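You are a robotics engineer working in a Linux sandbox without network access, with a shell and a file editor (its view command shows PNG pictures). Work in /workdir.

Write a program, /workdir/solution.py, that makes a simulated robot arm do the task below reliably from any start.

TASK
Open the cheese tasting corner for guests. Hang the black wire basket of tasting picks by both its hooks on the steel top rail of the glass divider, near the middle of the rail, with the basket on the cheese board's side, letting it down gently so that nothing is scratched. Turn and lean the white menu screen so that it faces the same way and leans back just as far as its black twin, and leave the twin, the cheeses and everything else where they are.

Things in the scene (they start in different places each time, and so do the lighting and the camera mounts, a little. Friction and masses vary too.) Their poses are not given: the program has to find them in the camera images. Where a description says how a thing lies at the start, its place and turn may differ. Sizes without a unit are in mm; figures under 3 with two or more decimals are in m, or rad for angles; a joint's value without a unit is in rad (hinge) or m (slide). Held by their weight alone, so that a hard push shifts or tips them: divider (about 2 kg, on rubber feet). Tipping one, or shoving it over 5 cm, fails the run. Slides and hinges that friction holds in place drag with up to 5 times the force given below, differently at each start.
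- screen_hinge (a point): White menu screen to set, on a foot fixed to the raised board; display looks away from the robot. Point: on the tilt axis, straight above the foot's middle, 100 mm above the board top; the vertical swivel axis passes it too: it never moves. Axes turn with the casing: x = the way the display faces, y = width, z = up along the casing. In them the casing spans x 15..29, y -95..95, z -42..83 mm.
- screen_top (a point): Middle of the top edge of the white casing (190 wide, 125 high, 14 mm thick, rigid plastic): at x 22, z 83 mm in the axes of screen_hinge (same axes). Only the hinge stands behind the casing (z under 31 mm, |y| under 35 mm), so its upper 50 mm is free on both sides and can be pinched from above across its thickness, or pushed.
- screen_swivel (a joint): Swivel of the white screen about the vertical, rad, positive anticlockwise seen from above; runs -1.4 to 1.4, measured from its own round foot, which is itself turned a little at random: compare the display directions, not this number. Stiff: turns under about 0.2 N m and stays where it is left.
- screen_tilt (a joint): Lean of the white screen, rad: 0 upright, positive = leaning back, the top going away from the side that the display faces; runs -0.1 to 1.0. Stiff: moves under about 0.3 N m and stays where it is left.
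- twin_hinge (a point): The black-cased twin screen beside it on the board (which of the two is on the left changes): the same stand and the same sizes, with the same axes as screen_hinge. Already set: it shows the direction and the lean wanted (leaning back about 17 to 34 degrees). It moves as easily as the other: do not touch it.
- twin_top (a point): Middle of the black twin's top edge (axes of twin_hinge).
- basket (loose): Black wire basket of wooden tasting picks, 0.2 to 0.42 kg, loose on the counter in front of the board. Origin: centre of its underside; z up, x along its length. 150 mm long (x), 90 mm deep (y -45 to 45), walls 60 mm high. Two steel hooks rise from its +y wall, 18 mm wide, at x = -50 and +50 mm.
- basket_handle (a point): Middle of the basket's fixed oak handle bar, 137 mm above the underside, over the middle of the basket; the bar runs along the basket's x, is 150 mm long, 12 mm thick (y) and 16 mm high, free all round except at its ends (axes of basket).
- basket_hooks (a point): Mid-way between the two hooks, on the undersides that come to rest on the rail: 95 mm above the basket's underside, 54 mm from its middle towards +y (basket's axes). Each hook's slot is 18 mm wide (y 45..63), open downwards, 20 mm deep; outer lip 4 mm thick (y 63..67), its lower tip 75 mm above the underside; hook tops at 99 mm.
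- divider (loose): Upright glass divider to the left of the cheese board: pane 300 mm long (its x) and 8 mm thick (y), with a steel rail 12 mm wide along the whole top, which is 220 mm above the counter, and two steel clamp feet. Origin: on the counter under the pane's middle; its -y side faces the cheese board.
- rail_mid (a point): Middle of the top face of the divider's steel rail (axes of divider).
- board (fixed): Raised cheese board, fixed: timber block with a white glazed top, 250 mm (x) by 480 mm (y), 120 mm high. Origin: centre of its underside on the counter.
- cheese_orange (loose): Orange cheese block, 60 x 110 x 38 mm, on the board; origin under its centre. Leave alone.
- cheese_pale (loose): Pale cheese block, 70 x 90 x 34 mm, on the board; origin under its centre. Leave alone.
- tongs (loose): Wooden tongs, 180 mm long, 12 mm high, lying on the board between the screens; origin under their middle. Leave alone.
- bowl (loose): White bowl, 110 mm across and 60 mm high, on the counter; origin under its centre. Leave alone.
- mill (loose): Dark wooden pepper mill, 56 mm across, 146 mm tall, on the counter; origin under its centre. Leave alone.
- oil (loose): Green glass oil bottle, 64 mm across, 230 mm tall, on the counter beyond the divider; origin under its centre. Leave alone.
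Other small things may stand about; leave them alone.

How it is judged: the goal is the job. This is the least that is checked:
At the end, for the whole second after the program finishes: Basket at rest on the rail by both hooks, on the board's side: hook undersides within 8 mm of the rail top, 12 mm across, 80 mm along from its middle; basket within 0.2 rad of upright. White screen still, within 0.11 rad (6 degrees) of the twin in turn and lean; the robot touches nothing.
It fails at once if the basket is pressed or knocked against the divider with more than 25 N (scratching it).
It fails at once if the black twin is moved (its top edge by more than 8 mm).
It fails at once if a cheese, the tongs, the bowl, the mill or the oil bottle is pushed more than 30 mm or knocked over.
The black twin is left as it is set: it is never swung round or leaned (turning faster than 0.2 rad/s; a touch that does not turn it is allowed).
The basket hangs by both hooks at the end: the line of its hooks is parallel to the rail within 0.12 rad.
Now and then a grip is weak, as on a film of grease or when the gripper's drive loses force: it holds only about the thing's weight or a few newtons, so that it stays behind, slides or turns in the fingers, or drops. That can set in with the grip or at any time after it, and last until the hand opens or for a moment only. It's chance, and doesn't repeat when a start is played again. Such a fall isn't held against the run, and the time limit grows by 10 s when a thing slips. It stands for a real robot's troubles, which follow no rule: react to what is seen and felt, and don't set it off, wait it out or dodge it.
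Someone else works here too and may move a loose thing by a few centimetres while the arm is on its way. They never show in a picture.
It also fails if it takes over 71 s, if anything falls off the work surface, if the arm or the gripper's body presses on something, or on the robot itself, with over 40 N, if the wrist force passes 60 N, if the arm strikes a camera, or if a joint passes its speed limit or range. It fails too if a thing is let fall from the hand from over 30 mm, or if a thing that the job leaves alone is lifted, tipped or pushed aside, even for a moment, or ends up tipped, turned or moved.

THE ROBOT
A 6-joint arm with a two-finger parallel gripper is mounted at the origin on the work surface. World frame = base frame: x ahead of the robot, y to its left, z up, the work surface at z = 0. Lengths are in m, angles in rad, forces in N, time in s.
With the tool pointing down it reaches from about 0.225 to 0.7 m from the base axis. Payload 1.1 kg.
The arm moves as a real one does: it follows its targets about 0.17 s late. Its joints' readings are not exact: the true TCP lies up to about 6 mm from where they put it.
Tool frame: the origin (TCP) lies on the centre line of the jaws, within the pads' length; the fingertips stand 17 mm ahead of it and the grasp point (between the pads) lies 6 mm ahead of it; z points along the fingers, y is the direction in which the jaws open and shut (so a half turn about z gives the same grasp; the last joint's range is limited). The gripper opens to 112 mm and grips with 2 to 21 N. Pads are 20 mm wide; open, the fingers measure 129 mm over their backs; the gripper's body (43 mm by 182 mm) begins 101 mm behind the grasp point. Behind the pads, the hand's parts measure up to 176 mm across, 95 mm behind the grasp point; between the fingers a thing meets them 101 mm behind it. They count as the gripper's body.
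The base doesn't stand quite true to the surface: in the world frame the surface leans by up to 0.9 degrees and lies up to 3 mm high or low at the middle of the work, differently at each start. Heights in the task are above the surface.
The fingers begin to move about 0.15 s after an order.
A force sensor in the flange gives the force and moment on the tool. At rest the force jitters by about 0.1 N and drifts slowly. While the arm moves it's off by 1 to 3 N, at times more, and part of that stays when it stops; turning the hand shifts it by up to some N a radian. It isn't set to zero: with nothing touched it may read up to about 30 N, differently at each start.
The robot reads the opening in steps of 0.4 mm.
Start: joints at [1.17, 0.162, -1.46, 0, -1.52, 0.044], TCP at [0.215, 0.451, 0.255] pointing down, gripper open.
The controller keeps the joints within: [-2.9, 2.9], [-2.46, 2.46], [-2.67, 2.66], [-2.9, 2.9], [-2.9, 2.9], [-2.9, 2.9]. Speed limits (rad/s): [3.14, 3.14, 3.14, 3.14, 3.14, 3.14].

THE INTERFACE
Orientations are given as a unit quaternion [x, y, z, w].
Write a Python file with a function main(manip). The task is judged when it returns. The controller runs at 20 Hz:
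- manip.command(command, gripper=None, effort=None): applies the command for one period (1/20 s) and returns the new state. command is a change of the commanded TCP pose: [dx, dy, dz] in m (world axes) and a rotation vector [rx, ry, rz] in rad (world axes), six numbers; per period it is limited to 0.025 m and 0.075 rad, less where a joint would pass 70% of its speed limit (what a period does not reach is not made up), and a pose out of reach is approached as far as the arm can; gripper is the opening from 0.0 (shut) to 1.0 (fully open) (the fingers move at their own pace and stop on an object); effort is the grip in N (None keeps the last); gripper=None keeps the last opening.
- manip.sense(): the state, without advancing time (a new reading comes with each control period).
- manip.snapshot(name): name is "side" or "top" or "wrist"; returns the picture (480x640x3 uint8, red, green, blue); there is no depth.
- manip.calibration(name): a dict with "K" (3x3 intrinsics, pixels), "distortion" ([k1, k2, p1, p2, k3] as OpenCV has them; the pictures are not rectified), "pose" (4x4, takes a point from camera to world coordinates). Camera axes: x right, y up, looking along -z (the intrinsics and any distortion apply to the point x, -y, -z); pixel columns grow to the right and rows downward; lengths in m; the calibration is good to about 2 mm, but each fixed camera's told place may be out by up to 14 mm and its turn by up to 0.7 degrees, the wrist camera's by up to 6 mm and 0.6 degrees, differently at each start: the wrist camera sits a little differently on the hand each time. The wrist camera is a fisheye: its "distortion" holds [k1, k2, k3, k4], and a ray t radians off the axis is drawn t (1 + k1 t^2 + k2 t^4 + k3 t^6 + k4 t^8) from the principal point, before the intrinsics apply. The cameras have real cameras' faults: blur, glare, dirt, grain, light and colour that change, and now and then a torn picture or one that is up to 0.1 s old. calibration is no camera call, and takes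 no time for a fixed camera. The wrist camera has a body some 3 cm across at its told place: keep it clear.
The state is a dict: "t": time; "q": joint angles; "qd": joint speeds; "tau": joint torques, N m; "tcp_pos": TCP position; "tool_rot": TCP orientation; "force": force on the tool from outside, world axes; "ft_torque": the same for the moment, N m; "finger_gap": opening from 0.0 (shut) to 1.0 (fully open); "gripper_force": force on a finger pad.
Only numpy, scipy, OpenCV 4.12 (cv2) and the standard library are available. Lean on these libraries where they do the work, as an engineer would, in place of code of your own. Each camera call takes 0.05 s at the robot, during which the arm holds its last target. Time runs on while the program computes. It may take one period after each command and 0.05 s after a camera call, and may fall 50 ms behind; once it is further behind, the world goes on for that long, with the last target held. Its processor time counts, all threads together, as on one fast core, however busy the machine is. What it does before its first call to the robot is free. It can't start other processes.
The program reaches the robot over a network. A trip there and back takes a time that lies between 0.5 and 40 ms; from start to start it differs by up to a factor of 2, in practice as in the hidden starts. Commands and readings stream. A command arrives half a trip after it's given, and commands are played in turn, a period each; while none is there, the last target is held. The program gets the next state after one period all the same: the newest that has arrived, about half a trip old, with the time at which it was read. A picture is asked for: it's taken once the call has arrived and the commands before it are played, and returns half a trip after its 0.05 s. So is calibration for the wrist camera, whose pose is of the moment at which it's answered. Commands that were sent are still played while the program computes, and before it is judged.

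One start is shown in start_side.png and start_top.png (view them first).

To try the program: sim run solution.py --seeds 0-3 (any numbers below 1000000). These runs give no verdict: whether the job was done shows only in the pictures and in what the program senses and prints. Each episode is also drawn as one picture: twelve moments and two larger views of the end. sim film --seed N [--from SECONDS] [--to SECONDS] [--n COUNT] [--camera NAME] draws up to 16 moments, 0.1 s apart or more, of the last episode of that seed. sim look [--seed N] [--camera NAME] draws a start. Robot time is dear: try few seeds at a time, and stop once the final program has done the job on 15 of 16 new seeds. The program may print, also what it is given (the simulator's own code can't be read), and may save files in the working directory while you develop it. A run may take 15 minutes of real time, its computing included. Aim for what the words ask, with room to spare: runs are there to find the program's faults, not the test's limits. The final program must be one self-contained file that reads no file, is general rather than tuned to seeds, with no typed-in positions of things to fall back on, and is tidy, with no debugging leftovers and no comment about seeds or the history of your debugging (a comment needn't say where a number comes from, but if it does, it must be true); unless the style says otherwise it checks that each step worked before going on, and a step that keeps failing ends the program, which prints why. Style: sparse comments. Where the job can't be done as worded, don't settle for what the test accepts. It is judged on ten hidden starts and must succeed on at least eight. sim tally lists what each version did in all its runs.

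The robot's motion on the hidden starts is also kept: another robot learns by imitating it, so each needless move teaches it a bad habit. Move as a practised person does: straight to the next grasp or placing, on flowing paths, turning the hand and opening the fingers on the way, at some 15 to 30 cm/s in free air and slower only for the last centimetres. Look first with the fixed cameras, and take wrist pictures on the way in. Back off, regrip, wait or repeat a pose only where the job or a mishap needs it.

View /workdir/start_side.png

View /workdir/start_top.png

```bash
cd /workdir; ls -la; sim --help; sim run --help; sim look --help; sim film --help; nproc; python3 -V
```

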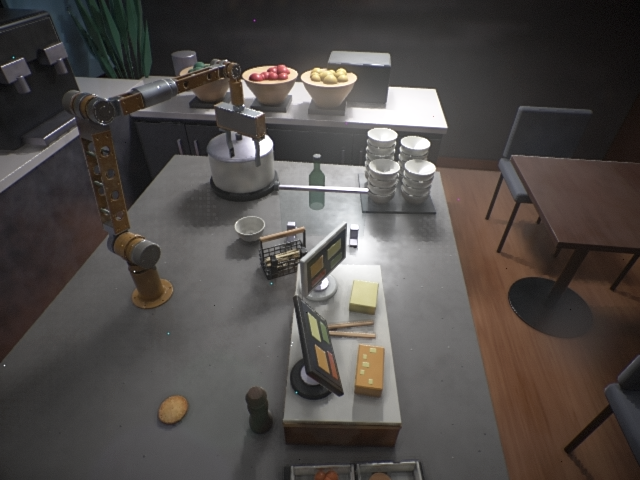

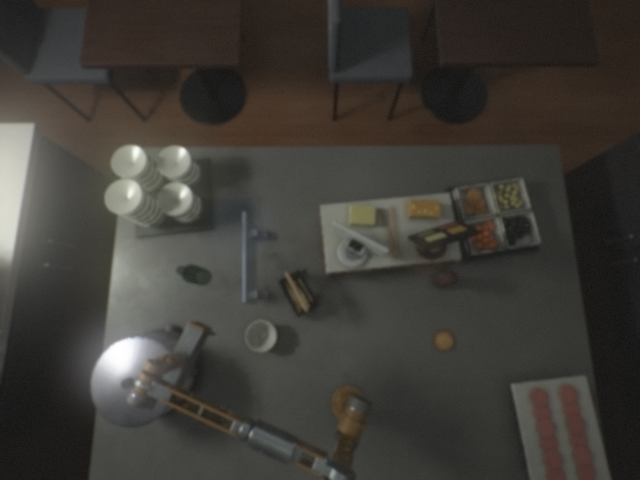

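```text
total 732
drwxr-xr-x  3 agent agent   4096 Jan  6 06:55 .
drwxr-xr-x 23 root  root    4096 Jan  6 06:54 ..
drwxr-xr-x  2 agent agent   4096 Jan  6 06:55 pics
-rw-r--r--  1 agent agent 387360 Jan  1  1970 start_side.png
-rw-r--r--  1 agent agent 344289 Jan  1  1970 start_top.png
usage: sim [-h] {run,look,film,tally} ...

positional arguments:
  {run,look,film,tally}

options:
  -h, --help            show this help message and exit
usage: sim run [-h] [--seeds SEEDS] [--film] program

positional arguments:
  program

options:
  -h, --help     show this help message and exit
  --seeds SEEDS
  --film
usage: sim look [-h] [--seed SEED] [--camera CAMERA]

options:
  -h, --help       show this help message and exit
  --seed SEED
  --camera CAMERA
usage: sim film [-h] [--seed SEED] [--from START] [--to STOP] [--n N]
                [--camera CAMERA]

options:
  -h, --help       show this help message and exit
  --seed SEED
  --from START
  --to STOP
  --n N
  --camera CAMERA
4
Python 3.13.15
```

```bash
cd /workdir; mkdir -p d; cat > grab.py <<'E'
import numpy as np, cv2, pickle, time, os
def main(manip):
    s=manip.sense(); out={'s':s}
    for n in ('side','top','wrist'):
        out[n]=[manip.snapshot(n) for _ in range(3)]; out[n+'_c']=manip.calibration(n)
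    k=len([f for f in os.listdir('d') if f.startswith('g')])
    pickle.dump(out,open('d/g_%d.pkl'%int(time.time()*1000),'wb'))
    np.set_printoptions(precision=4,suppress=True)
    print(s)
    for n in ('side','top','wrist'): print(n,out[n+'_c'])
E
time sim run grab.py --seeds 0-1; ls d pics; sim look --seed 2; sim tally
```

```text
seed 0: ran (2.05 s)
  peaks (forces smoothed over 0.04 s; joint_speed as a share of its limit): {'wrist_N': 0.02, 'joint_speed': 0.0}
  printed:
    {'t': 0.0, 'q': array([ 1.1723,  0.1615, -1.46  ,  0.0029, -1.5175,  0.044 ]), 'qd': array([-0.0005, -0.0004, -0.0004, -0.0013, -0.0009, -0.0003]), 'tau': array([  0.0225, -11.8857,   9.0589,  -0.5024,  -0.1297,   0.0255]), 'tcp_pos': array([0.2135, 0.4529, 0.2553]), 'tool_rot': array([ 0.8451,  0.5347,  0.0003, -0.0019]), 'force': array([ 2.6677,  4.3181, -7.1812]), 'ft_torque': array([ 0.0988, -0.1457, -0.0495]), 'gripper_force': 0.0, 'finger_gap': 1.0010752688172042}
    side {'K': array([[391.46,   0.  , 321.97],
           [  0.  , 391.02, 241.88],
           [  0.  ,   0.  ,   1.  ]]), 'distortion': array([-0.0517,  0.0628,  0.0005,  0.001 , -0.0213]), 'pose': array([[ 0.9948, -0.0673,  0.0767,  0.6243],
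           [ 0.102 ,  0.6404, -0.7612, -0.7814],
           [ 0.0021,  0.7651,  0.6439,  0.9215],
           [ 0.    ,  0.    ,  0.    ,  1.    ]])}
    top {'K': array([[349.3333,   0.    , 323.3933],
           [  0.    , 349.3333, 243.5   ],
           [  0.    ,   0.    ,   1.    ]]), 'distortion': array([0., 0., 0., 0., 0.]), 'pose': array([[-0.013 ,  0.981 , -0.1935,  0.3223],
           [-0.9999, -0.0141, -0.0046,  0.0748],
           [-0.0072,  0.1934,  0.9811,  1.3141],
           [ 0.    ,  0.    ,  0.    ,  1.    ]])}
    wrist {'K': array([[265.145,   0.   , 315.96 ],
           [  0.   , 265.475, 238.75 ],
           [  0.   ,   0.   ,   1.   ]]), 'distortion': array([-0.0184, -0.0012, -0.0013,  0.    ]), 'pose': array([[ 0.9041,  0.4134,  0.1087,  0.258 ],
           [-0.4274,  0.8756,  0.2249,  0.5122],
           [-0.0023, -0.2498,  0.9683,  0.4112],
           [ 0.    ,  0.    ,  0.    ,  1.    ]])}
seed 1: ran (2.08 s)
  peaks (forces smoothed over 0.04 s; joint_speed as a share of its limit): {'wrist_N': 0.13, 'joint_speed': 0.0}
  printed:
    {'t': 0.0, 'q': array([ 1.1724,  0.1615, -1.4665,  0.0028, -1.5227,  0.0428]), 'qd': array([-0.0044, -0.0003, -0.0004, -0.0065, -0.0008, -0.0001]), 'tau': array([ -0.0837, -11.7815,   7.7615,  -0.488 ,   0.0589,   0.0594]), 'tcp_pos': array([0.2121, 0.4496, 0.2525]), 'tool_rot': array([ 0.8447,  0.5352, -0.0045,  0.0014]), 'force': array([ 0.4195, -4.6935, -1.8673]), 'ft_torque': array([-0.0345,  0.0273, -0.0519]), 'gripper_force': 0.0, 'finger_gap': 1.0010752688172042}
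    side {'K': array([[391.46,   0.  , 321.97],
           [  0.  , 391.02, 241.88],
           [  0.  ,   0.  ,   1.  ]]), 'distortion': array([-0.0517,  0.0628,  0.0005,  0.001 , -0.0213]), 'pose': array([[ 0.9964, -0.0224,  0.0812,  0.6355],
           [ 0.0756,  0.6633, -0.7445, -0.7594],
           [-0.0371,  0.748 ,  0.6626,  0.9409],
           [ 0.    ,  0.    ,  0.    ,  1.    ]])}
    top {'K': array([[349.3333,   0.    , 323.3933],
           [  0.    , 349.3333, 243.5   ],
           [  0.    ,   0.    ,   1.    ]]), 'distortion': array([0., 0., 0., 0., 0.]), 'pose': array([[-0.0412,  0.9809, -0.1903,  0.3111],
           [-0.9991, -0.0429, -0.0051,  0.1005],
           [-0.0132,  0.1899,  0.9817,  1.3289],
           [ 0.    ,  0.    ,  0.    ,  1.    ]])}
    wrist {'K': array([[265.145,   0.   , 315.96 ],
           [  0.   , 265.475, 238.75 ],
           [  0.   ,   0.   ,   1.   ]]), 'distortion': array([-0.0184, -0.0012, -0.0013,  0.    ]), 'pose': array([[ 0.9046,  0.411 ,  0.1128,  0.2571],
           [-0.4263,  0.8734,  0.2356,  0.5106],
           [-0.0017, -0.2612,  0.9653,  0.4075],
           [ 0.    ,  0.    ,  0.    ,  1.    ]])}
2 run
d:
g_1799218527819.pkl
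g_1799218529127.pkl

pics:
picture: /workdir/pics/look_1.png
version 1, grab.py: 2 runs, on seeds 0-1; peak wrist force 0 N, highest fall 0 mm, largest shift of a thing to be left alone 0 mm
The program as it stands hasn't run.

real	0m9.843s
user	0m0.026s
sys	0m0.011s
```

```bash
cd /workdir; sim run grab.py --seeds 2-7 | grep -A3 -E "^    (side|top)" | grep -A3 pose | head -0; python3 - <<'E'
import pickle,glob,cv2,numpy as np
fs=sorted(glob.glob('d/g_*'))
for i,f in enumerate(fs):
    d=pickle.load(open(f,'rb'))
    print(i,d['s']['force'],d['side_c']['pose'][:3,3],d['top_c']['pose'][:3,3])
for k in range(2):
  for n in ('side','top'):
    ims=[pickle.load(open(f,'rb'))[n][0][...,::-1] for f in fs[k*4:k*4+4]]
    cv2.imwrite(f'pics/m_{n}{k}.png',np.vstack([np.hstack(ims[:2]),np.hstack(ims[2:])]))
ims=[pickle.load(open(f,'rb'))['wrist'][0][...,::-1] for f in fs[:4]]
cv2.imwrite(f'pics/m_w.png',np.vstack([np.hstack(ims[:2]),np.hstack(ims[2:])]))
E
```

View /workdir/pics/m_side0.png

View /workdir/pics/m_top0.png

View /workdir/pics/m_side1.png

View /workdir/pics/m_top1.png

View /workdir/pics/m_w.png

View /workdir/pics/look_1.png

```text
0 [ 2.66767287  4.31809855 -7.18119733] [ 0.62428427 -0.78139585  0.92153837] [0.32230372 0.0748396  1.31411759]
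1 [ 0.41948331 -4.69349558 -1.86733489] [ 0.63553017 -0.75939999  0.94089718] [0.31105673 0.10049515 1.32892579]
2 [-0.20668926 -1.31417802 -6.316245  ] [ 0.61979305 -0.76130483  0.9555006 ] [0.30947006 0.09858857 1.33939769]
3 [2.21356893 0.37682503 0.9601269 ] [ 0.5895948  -0.74615496  0.92561979] [0.30519993 0.09046018 1.33408661]
4 [-5.94651664 -0.84824287 -1.59703895] [ 0.64755698 -0.78753276  0.96064316] [0.30896996 0.08865556 1.33112686]
5 [ 0.65151556 -4.95647309 -1.09085267] [ 0.6027246  -0.77645298  0.93939841] [0.30903265 0.0916763  1.31539855]
6 [ 1.31228406 -4.16793671  0.36527346] [ 0.59699475 -0.78501278  0.94273941] [0.28012667 0.06976662 1.31177711]
7 [-1.91993244  6.00312292  0.60135862] [ 0.63102727 -0.76806881  0.94488451] [0.34648027 0.08117374 1.3286876 ]
```

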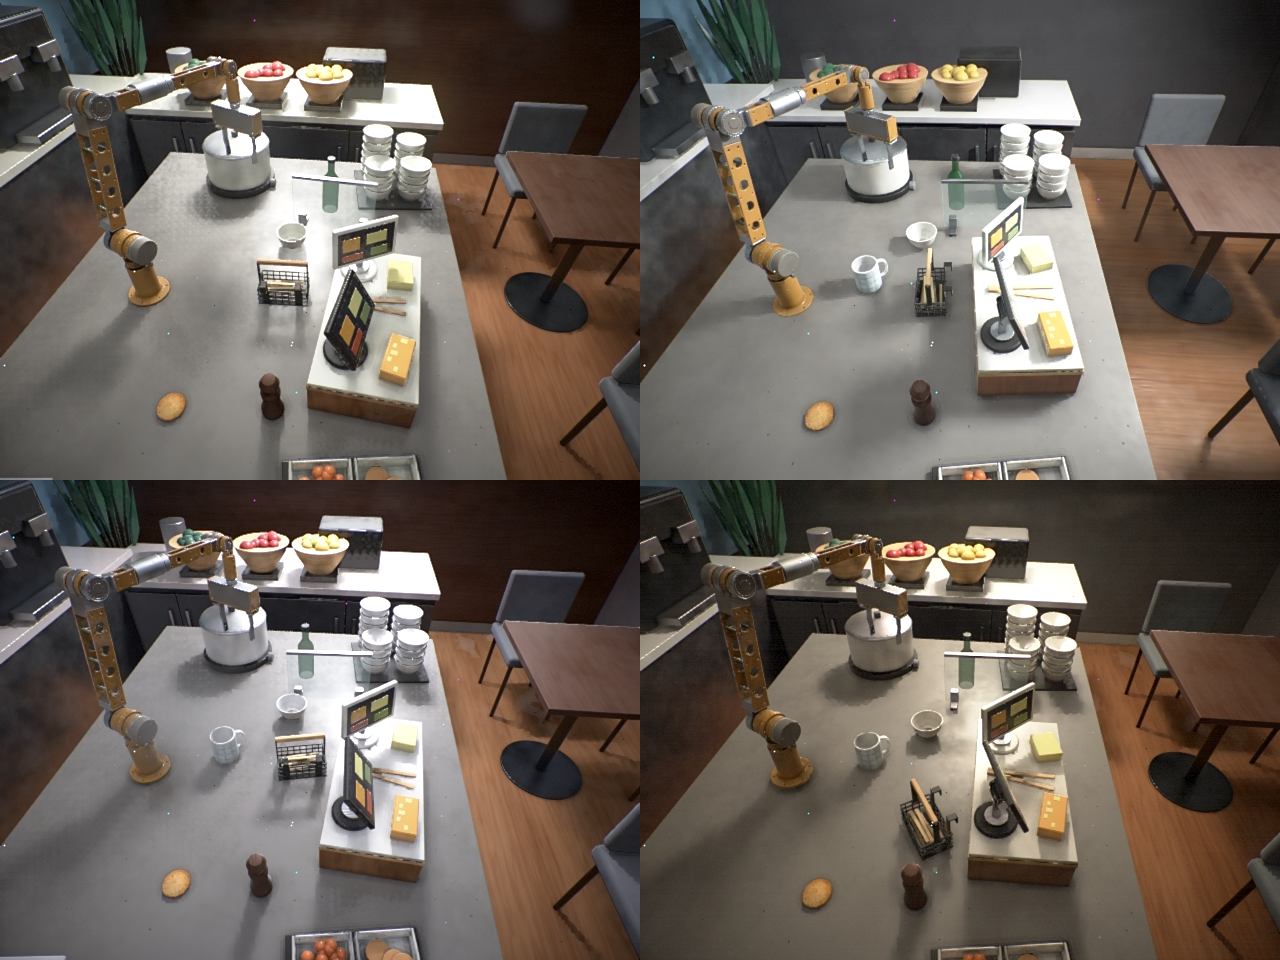

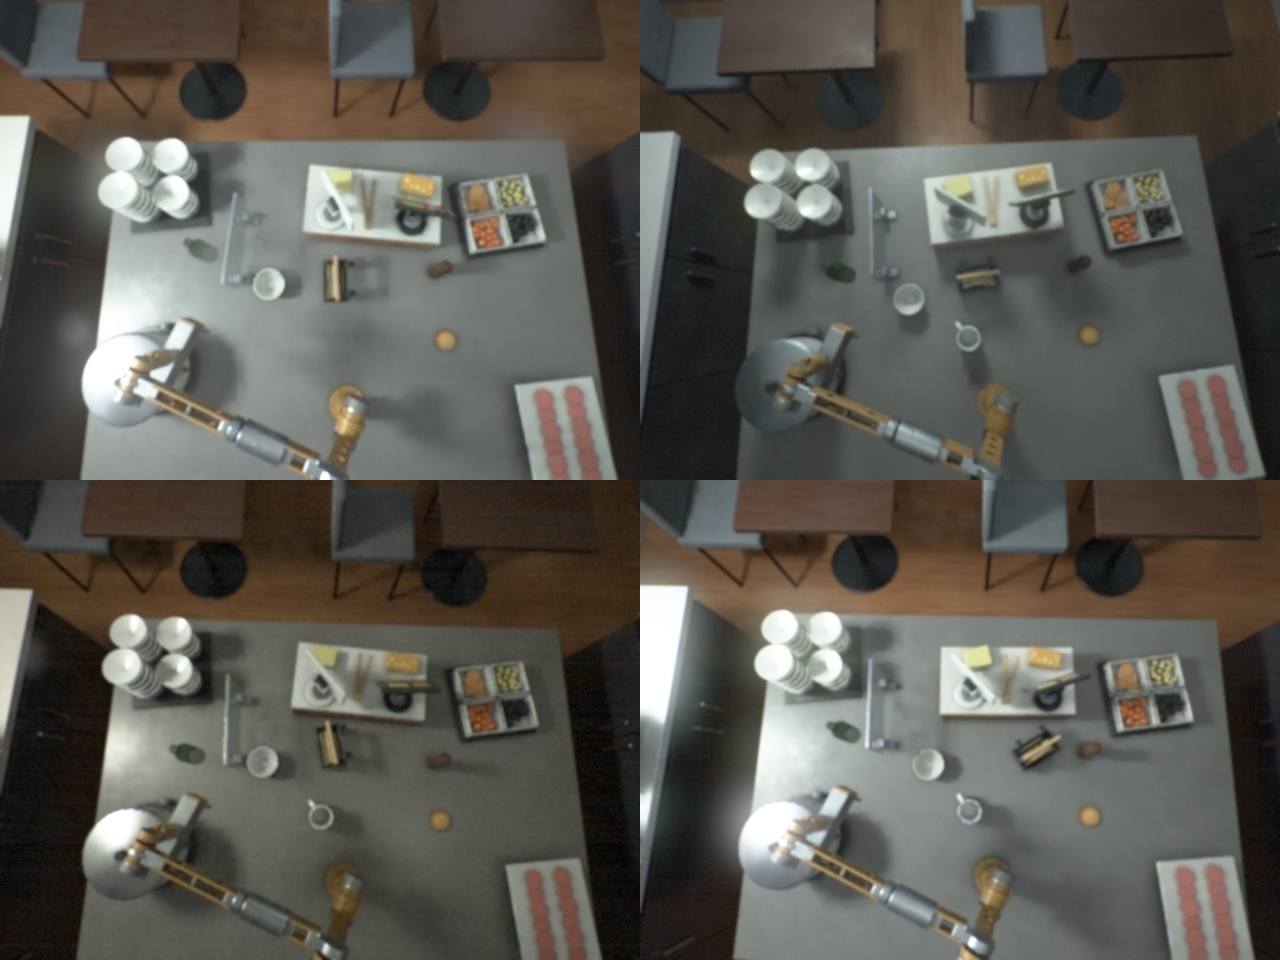

